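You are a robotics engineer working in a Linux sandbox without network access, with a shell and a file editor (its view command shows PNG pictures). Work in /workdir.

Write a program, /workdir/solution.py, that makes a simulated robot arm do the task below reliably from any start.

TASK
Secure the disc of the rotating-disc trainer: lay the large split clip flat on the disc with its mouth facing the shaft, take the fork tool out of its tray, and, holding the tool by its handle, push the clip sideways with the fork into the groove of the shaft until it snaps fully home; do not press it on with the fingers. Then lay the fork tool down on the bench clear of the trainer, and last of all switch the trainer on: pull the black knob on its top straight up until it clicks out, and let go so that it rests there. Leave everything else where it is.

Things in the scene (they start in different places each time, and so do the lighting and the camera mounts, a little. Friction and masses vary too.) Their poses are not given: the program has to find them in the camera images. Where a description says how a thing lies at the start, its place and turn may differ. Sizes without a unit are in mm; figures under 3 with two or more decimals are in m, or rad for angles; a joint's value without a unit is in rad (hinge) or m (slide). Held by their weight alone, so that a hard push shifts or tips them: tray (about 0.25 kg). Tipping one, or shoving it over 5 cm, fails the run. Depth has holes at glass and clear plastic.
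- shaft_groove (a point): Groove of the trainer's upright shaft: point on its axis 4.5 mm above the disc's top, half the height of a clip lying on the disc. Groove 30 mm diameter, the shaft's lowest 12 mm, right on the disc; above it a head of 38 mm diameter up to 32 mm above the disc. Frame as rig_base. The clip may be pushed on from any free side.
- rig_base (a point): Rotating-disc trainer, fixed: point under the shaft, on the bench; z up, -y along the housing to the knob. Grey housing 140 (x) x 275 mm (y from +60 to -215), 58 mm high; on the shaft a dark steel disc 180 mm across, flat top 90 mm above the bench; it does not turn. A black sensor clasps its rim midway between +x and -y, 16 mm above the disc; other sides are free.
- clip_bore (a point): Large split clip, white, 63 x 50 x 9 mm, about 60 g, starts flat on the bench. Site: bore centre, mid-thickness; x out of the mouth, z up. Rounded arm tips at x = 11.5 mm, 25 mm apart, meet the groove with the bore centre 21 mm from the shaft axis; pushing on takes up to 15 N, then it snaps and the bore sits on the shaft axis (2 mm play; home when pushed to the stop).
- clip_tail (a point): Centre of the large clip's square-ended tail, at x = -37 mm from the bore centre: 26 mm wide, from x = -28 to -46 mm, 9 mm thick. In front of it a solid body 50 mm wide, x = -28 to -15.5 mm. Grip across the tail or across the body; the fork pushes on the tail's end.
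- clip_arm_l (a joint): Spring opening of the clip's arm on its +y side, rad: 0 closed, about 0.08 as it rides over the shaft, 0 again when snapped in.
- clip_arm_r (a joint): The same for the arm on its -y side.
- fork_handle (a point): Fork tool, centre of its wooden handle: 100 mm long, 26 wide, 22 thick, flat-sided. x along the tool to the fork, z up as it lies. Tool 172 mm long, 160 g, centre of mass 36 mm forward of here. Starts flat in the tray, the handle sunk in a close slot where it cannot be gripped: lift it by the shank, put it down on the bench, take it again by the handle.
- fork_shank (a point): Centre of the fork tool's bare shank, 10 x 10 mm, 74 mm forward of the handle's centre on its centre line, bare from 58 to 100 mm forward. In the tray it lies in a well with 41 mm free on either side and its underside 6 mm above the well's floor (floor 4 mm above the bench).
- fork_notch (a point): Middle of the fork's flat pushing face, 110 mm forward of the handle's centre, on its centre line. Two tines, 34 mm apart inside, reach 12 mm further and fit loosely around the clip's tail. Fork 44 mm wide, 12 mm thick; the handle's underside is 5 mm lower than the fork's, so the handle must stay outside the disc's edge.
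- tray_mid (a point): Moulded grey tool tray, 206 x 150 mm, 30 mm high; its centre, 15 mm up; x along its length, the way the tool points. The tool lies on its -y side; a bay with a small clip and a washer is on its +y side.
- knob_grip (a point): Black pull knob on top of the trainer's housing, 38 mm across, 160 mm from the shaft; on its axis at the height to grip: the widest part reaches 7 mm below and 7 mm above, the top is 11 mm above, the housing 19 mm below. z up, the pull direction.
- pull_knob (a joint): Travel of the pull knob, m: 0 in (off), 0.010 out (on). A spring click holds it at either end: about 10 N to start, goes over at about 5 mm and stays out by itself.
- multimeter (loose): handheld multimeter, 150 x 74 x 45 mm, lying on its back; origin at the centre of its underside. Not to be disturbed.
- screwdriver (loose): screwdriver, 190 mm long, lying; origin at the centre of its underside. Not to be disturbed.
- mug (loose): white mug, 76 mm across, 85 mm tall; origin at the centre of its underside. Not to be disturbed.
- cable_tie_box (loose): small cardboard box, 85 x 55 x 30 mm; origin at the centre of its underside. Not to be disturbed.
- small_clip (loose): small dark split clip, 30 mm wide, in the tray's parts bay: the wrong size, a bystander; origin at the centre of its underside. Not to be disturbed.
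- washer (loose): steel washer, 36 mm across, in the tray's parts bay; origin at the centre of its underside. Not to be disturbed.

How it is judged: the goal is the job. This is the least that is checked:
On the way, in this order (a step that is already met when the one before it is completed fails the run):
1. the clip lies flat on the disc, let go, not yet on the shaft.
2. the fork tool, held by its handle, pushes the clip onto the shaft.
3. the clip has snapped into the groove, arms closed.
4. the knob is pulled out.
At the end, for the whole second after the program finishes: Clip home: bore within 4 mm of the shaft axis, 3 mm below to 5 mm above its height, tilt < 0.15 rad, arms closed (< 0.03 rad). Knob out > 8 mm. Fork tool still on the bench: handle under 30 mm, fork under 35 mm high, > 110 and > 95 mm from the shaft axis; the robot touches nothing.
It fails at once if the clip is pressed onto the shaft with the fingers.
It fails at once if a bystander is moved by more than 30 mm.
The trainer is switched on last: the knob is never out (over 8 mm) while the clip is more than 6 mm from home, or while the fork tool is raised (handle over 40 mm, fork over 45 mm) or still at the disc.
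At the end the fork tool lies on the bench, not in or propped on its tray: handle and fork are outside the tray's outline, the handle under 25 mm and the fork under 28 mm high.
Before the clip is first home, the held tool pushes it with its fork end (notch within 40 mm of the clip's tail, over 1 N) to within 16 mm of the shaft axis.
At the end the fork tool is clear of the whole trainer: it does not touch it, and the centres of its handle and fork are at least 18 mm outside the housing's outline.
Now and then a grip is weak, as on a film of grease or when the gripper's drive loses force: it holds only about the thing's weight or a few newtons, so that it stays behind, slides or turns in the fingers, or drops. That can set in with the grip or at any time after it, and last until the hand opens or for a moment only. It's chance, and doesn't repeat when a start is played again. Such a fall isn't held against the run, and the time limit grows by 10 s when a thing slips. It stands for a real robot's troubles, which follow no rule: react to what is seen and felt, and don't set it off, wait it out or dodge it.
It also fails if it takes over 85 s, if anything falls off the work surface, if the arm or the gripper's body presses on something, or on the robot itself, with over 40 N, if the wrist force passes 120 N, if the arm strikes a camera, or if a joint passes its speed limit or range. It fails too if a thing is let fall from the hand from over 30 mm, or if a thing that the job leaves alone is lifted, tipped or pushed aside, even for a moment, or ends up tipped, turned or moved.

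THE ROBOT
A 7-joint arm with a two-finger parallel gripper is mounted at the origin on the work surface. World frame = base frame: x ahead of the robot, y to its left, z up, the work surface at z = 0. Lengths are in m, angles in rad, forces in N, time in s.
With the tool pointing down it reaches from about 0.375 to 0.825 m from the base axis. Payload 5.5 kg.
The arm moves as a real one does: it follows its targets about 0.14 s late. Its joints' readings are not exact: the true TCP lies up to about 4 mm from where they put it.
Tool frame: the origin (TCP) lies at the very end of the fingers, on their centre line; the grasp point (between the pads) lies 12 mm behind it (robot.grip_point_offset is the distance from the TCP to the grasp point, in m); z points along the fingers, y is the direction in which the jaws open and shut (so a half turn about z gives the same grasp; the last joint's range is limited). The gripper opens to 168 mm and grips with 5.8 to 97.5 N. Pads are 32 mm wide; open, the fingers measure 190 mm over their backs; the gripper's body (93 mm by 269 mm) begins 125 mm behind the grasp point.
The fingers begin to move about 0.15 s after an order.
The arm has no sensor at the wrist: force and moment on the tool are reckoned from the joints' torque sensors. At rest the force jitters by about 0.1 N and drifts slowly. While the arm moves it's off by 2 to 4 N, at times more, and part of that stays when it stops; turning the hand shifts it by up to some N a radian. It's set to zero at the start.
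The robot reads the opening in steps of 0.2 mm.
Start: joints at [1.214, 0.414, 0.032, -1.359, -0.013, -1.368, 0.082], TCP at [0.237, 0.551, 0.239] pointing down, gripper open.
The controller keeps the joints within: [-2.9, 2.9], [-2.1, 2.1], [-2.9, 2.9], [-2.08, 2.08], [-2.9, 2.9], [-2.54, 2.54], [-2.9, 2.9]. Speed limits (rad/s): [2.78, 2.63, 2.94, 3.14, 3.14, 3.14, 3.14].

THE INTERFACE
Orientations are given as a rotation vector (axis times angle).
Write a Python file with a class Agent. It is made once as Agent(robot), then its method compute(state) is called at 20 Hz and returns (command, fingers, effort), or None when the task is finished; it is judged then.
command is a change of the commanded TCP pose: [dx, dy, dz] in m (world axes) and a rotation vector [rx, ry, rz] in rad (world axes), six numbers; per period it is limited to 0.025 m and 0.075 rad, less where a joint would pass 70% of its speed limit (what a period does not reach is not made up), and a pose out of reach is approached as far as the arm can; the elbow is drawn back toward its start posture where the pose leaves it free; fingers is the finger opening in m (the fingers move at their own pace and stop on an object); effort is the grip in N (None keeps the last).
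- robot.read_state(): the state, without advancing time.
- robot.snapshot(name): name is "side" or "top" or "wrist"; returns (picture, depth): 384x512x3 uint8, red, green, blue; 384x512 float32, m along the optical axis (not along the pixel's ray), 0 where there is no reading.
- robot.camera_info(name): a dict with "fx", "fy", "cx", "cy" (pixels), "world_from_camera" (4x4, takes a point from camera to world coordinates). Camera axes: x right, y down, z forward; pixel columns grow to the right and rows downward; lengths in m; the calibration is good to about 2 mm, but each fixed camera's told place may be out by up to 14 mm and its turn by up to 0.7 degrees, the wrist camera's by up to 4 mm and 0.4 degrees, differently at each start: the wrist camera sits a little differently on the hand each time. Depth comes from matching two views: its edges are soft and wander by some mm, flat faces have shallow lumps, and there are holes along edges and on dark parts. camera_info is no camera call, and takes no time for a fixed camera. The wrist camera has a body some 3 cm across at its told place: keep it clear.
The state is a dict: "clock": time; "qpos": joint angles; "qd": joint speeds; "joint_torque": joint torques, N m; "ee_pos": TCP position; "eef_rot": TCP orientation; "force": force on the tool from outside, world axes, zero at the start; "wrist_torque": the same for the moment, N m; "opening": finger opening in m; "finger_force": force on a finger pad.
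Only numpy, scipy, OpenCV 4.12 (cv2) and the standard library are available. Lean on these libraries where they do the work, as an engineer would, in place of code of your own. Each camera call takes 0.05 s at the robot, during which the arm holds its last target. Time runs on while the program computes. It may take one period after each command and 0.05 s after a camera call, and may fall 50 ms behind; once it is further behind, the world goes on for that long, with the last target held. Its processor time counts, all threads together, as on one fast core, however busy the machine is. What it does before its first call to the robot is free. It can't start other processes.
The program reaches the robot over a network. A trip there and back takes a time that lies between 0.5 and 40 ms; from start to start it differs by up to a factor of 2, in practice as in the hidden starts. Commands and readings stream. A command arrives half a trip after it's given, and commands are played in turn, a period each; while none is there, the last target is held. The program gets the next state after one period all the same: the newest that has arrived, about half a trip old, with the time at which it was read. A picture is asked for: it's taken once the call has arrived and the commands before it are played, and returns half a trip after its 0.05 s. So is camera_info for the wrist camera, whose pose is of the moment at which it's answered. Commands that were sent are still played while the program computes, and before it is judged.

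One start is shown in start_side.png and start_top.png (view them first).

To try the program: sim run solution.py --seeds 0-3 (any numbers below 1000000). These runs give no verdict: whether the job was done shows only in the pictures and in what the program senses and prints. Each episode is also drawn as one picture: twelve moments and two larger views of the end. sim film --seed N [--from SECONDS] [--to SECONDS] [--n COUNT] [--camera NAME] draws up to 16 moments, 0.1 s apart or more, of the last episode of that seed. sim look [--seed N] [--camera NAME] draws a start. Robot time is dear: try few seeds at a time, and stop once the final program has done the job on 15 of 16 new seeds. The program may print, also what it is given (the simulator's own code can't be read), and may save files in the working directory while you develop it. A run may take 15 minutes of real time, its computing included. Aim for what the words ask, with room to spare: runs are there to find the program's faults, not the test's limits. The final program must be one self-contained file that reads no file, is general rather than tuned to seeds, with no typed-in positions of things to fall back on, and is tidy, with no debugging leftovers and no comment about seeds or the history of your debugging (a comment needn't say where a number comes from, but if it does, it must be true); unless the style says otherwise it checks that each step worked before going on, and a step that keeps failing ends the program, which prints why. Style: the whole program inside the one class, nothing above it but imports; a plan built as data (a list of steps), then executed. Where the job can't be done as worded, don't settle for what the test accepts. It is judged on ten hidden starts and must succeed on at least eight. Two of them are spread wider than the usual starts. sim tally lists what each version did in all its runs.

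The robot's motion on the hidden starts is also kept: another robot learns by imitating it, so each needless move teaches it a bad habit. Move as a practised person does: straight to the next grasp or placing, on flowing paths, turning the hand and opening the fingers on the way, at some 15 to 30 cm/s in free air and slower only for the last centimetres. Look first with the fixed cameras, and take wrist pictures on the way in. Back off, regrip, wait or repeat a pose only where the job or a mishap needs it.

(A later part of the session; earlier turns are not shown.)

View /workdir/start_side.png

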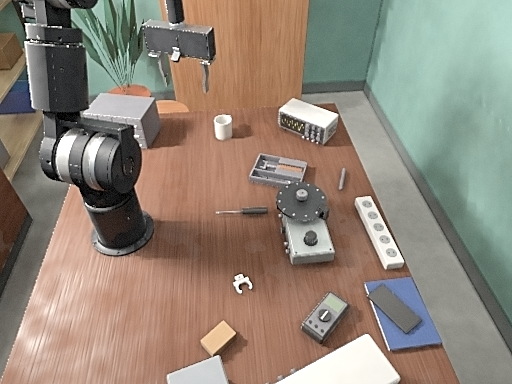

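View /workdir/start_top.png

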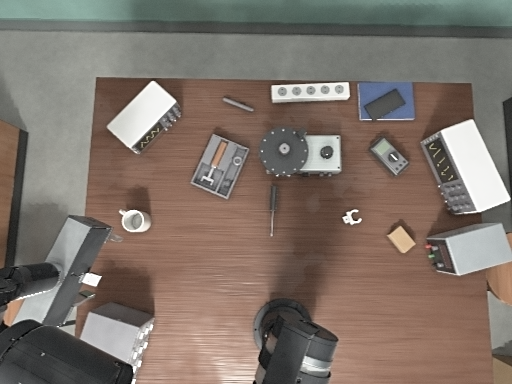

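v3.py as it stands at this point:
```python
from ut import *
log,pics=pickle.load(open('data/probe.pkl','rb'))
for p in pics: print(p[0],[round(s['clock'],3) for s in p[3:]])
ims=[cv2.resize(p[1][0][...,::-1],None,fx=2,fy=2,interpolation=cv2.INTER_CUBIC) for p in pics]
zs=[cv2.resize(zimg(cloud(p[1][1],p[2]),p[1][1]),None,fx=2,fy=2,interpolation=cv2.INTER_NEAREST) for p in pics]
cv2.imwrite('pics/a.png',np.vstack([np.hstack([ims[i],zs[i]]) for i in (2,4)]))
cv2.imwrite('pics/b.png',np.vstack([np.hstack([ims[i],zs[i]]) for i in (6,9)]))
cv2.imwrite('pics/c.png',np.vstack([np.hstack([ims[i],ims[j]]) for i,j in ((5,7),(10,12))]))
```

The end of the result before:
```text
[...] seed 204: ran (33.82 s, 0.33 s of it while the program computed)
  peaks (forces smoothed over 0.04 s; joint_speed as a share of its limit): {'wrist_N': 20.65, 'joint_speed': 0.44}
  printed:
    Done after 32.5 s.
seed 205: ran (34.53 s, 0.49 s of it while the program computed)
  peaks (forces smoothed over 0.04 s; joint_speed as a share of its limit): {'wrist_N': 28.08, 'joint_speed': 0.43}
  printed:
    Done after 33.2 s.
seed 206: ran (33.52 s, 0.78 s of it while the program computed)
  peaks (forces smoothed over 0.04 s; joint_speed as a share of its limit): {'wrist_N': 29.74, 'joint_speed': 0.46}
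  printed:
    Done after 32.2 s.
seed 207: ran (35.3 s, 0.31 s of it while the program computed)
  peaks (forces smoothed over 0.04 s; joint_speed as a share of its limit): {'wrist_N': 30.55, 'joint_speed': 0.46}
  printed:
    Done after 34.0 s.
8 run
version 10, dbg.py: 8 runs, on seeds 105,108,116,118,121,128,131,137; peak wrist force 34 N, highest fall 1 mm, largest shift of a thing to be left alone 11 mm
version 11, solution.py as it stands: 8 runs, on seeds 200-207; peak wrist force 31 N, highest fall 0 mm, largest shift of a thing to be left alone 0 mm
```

```bash
cd /workdir; sim run solution.py --seeds 208-215 | grep -v drawn; sim tally | tail -1; python3 - <<'E'
import cv2,glob,numpy as np
o=[]
for s in range(200,216):
    im=cv2.imread(glob.glob(f'pics/film_*_{s}.png')[0])[675:]
    x=np.hstack([cv2.resize(im[:380,130:470],(215,240)),cv2.resize(im[70:290,720:1020],(327,240),interpolation=cv2.INTER_CUBIC)]);cv2.putText(x,str(s),(3,18),0,.6,(0,255,255),2);o.append(x)
cv2.imwrite('pics/a.png',np.vstack([np.hstack(o[i:i+4]) for i in range(0,16,4)]))
E
```

View /workdir/pics/a.png

```text
seed 208: ran (33.55 s, 0.64 s of it while the program computed)
  peaks (forces smoothed over 0.04 s; joint_speed as a share of its limit): {'wrist_N': 24.74, 'joint_speed': 0.4}
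  printed:
    Done after 32.2 s.
seed 209: ran (34.28 s, 0.59 s of it while the program computed)
  peaks (forces smoothed over 0.04 s; joint_speed as a share of its limit): {'wrist_N': 19.09, 'joint_speed': 0.46}
  printed:
    Done after 33.0 s.
seed 210: ran (38.91 s, 0.86 s of it while the program computed)
  peaks (forces smoothed over 0.04 s; joint_speed as a share of its limit): {'wrist_N': 31.38, 'joint_speed': 0.46}
  printed:
    15.4 s, lift the tool by its shank: it slipped out of the fingers
    Done after 37.6 s.
seed 211: ran (34.7 s, 0.56 s of it while the program computed)
  peaks (forces smoothed over 0.04 s; joint_speed as a share of its limit): {'wrist_N': 26.27, 'joint_speed': 0.47}
  printed:
    Done after 33.4 s.
seed 212: ran (33.51 s, 0.37 s of it while the program computed)
  peaks (forces smoothed over 0.04 s; joint_speed as a share of its limit): {'wrist_N': 17.42, 'joint_speed': 0.45}
  printed:
    Done after 32.2 s.
seed 213: ran (33.99 s, 0.6 s of it while the program computed)
  peaks (forces smoothed over 0.04 s; joint_speed as a share of its limit): {'wrist_N': 16.97, 'joint_speed': 0.49}
  printed:
    Done after 32.7 s.
seed 214: ran (33.72 s, 0.71 s of it while the program computed)
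  peaks (forces smoothed over 0.04 s; joint_speed as a share of its limit): {'wrist_N': 22.76, 'joint_speed': 0.43}
  printed:
    Done after 32.4 s.
seed 215: ran (35.38 s, 0.39 s of it while the program computed)
  peaks (forces smoothed over 0.04 s; joint_speed as a share of its limit): {'wrist_N': 19.42, 'joint_speed': 0.53}
  printed:
    Done after 34.1 s.
8 run
version 11, solution.py as it stands: 16 runs, on seeds 200-215; peak wrist force 31 N, highest fall 0 mm, largest shift of a thing to be left alone 0 mm
```

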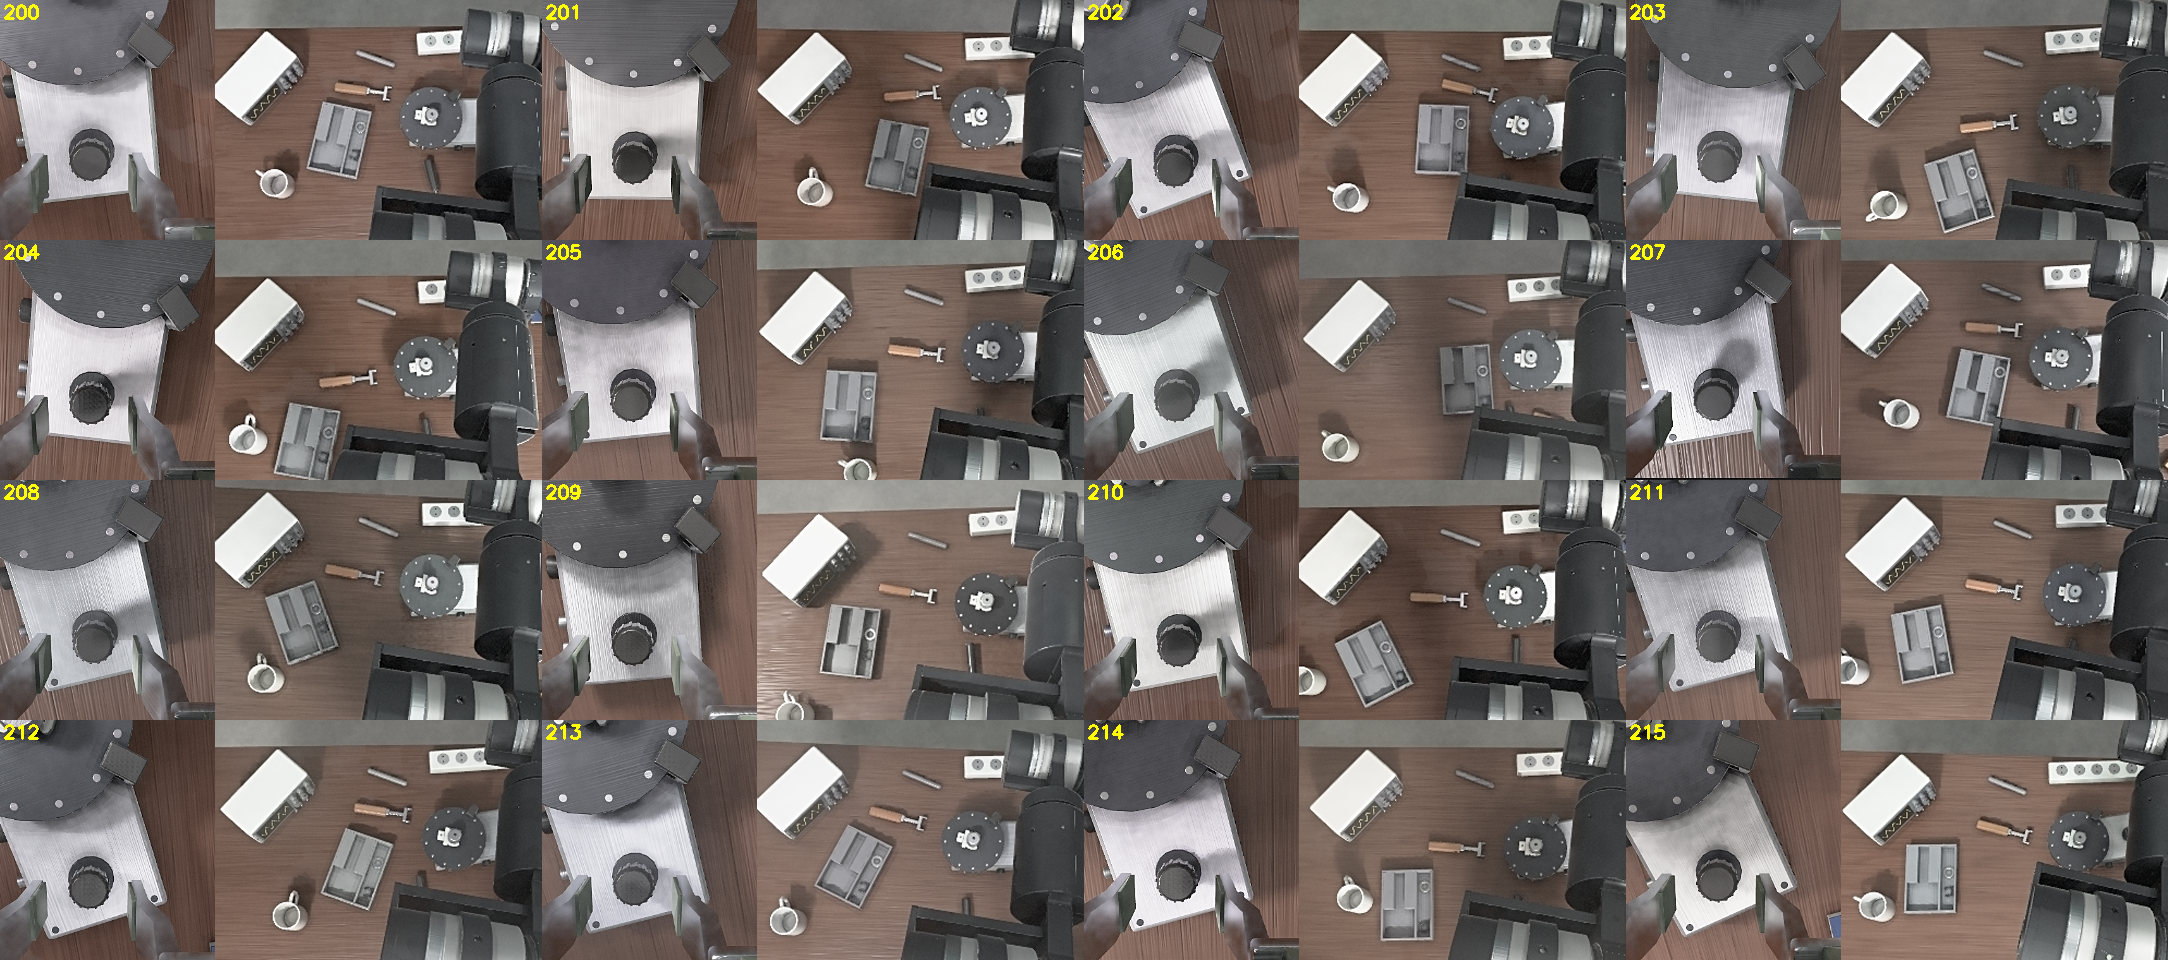

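```bash
cd /workdir; p=$(sim film --seed 206 --from 24 --to 33 --n 4 --camera side | tail -1 | cut -d' ' -f2); cp $p pics/a.png; mkdir -p dev; mv data old st probe.out *.sh $(ls *.py | grep -v solution.py) dev/; rm -rf __pycache__; ls; sim tally | tail -1
```

View /workdir/pics/a.png

```text
dev
pics
solution.py
start_side.png
start_top.png
version 11, solution.py as it stands: 16 runs, on seeds 200-215; peak wrist force 31 N, highest fall 0 mm, largest shift of a thing to be left alone 0 mm
```

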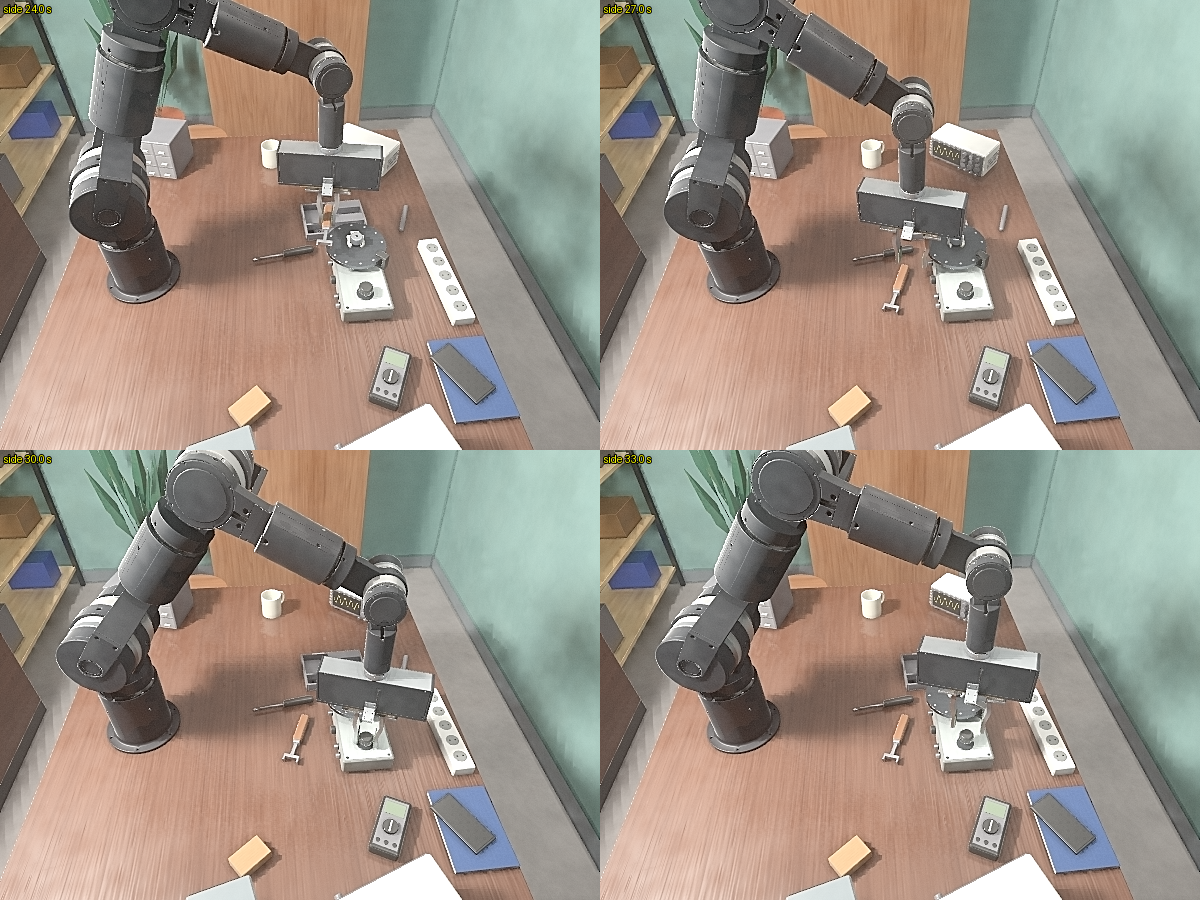

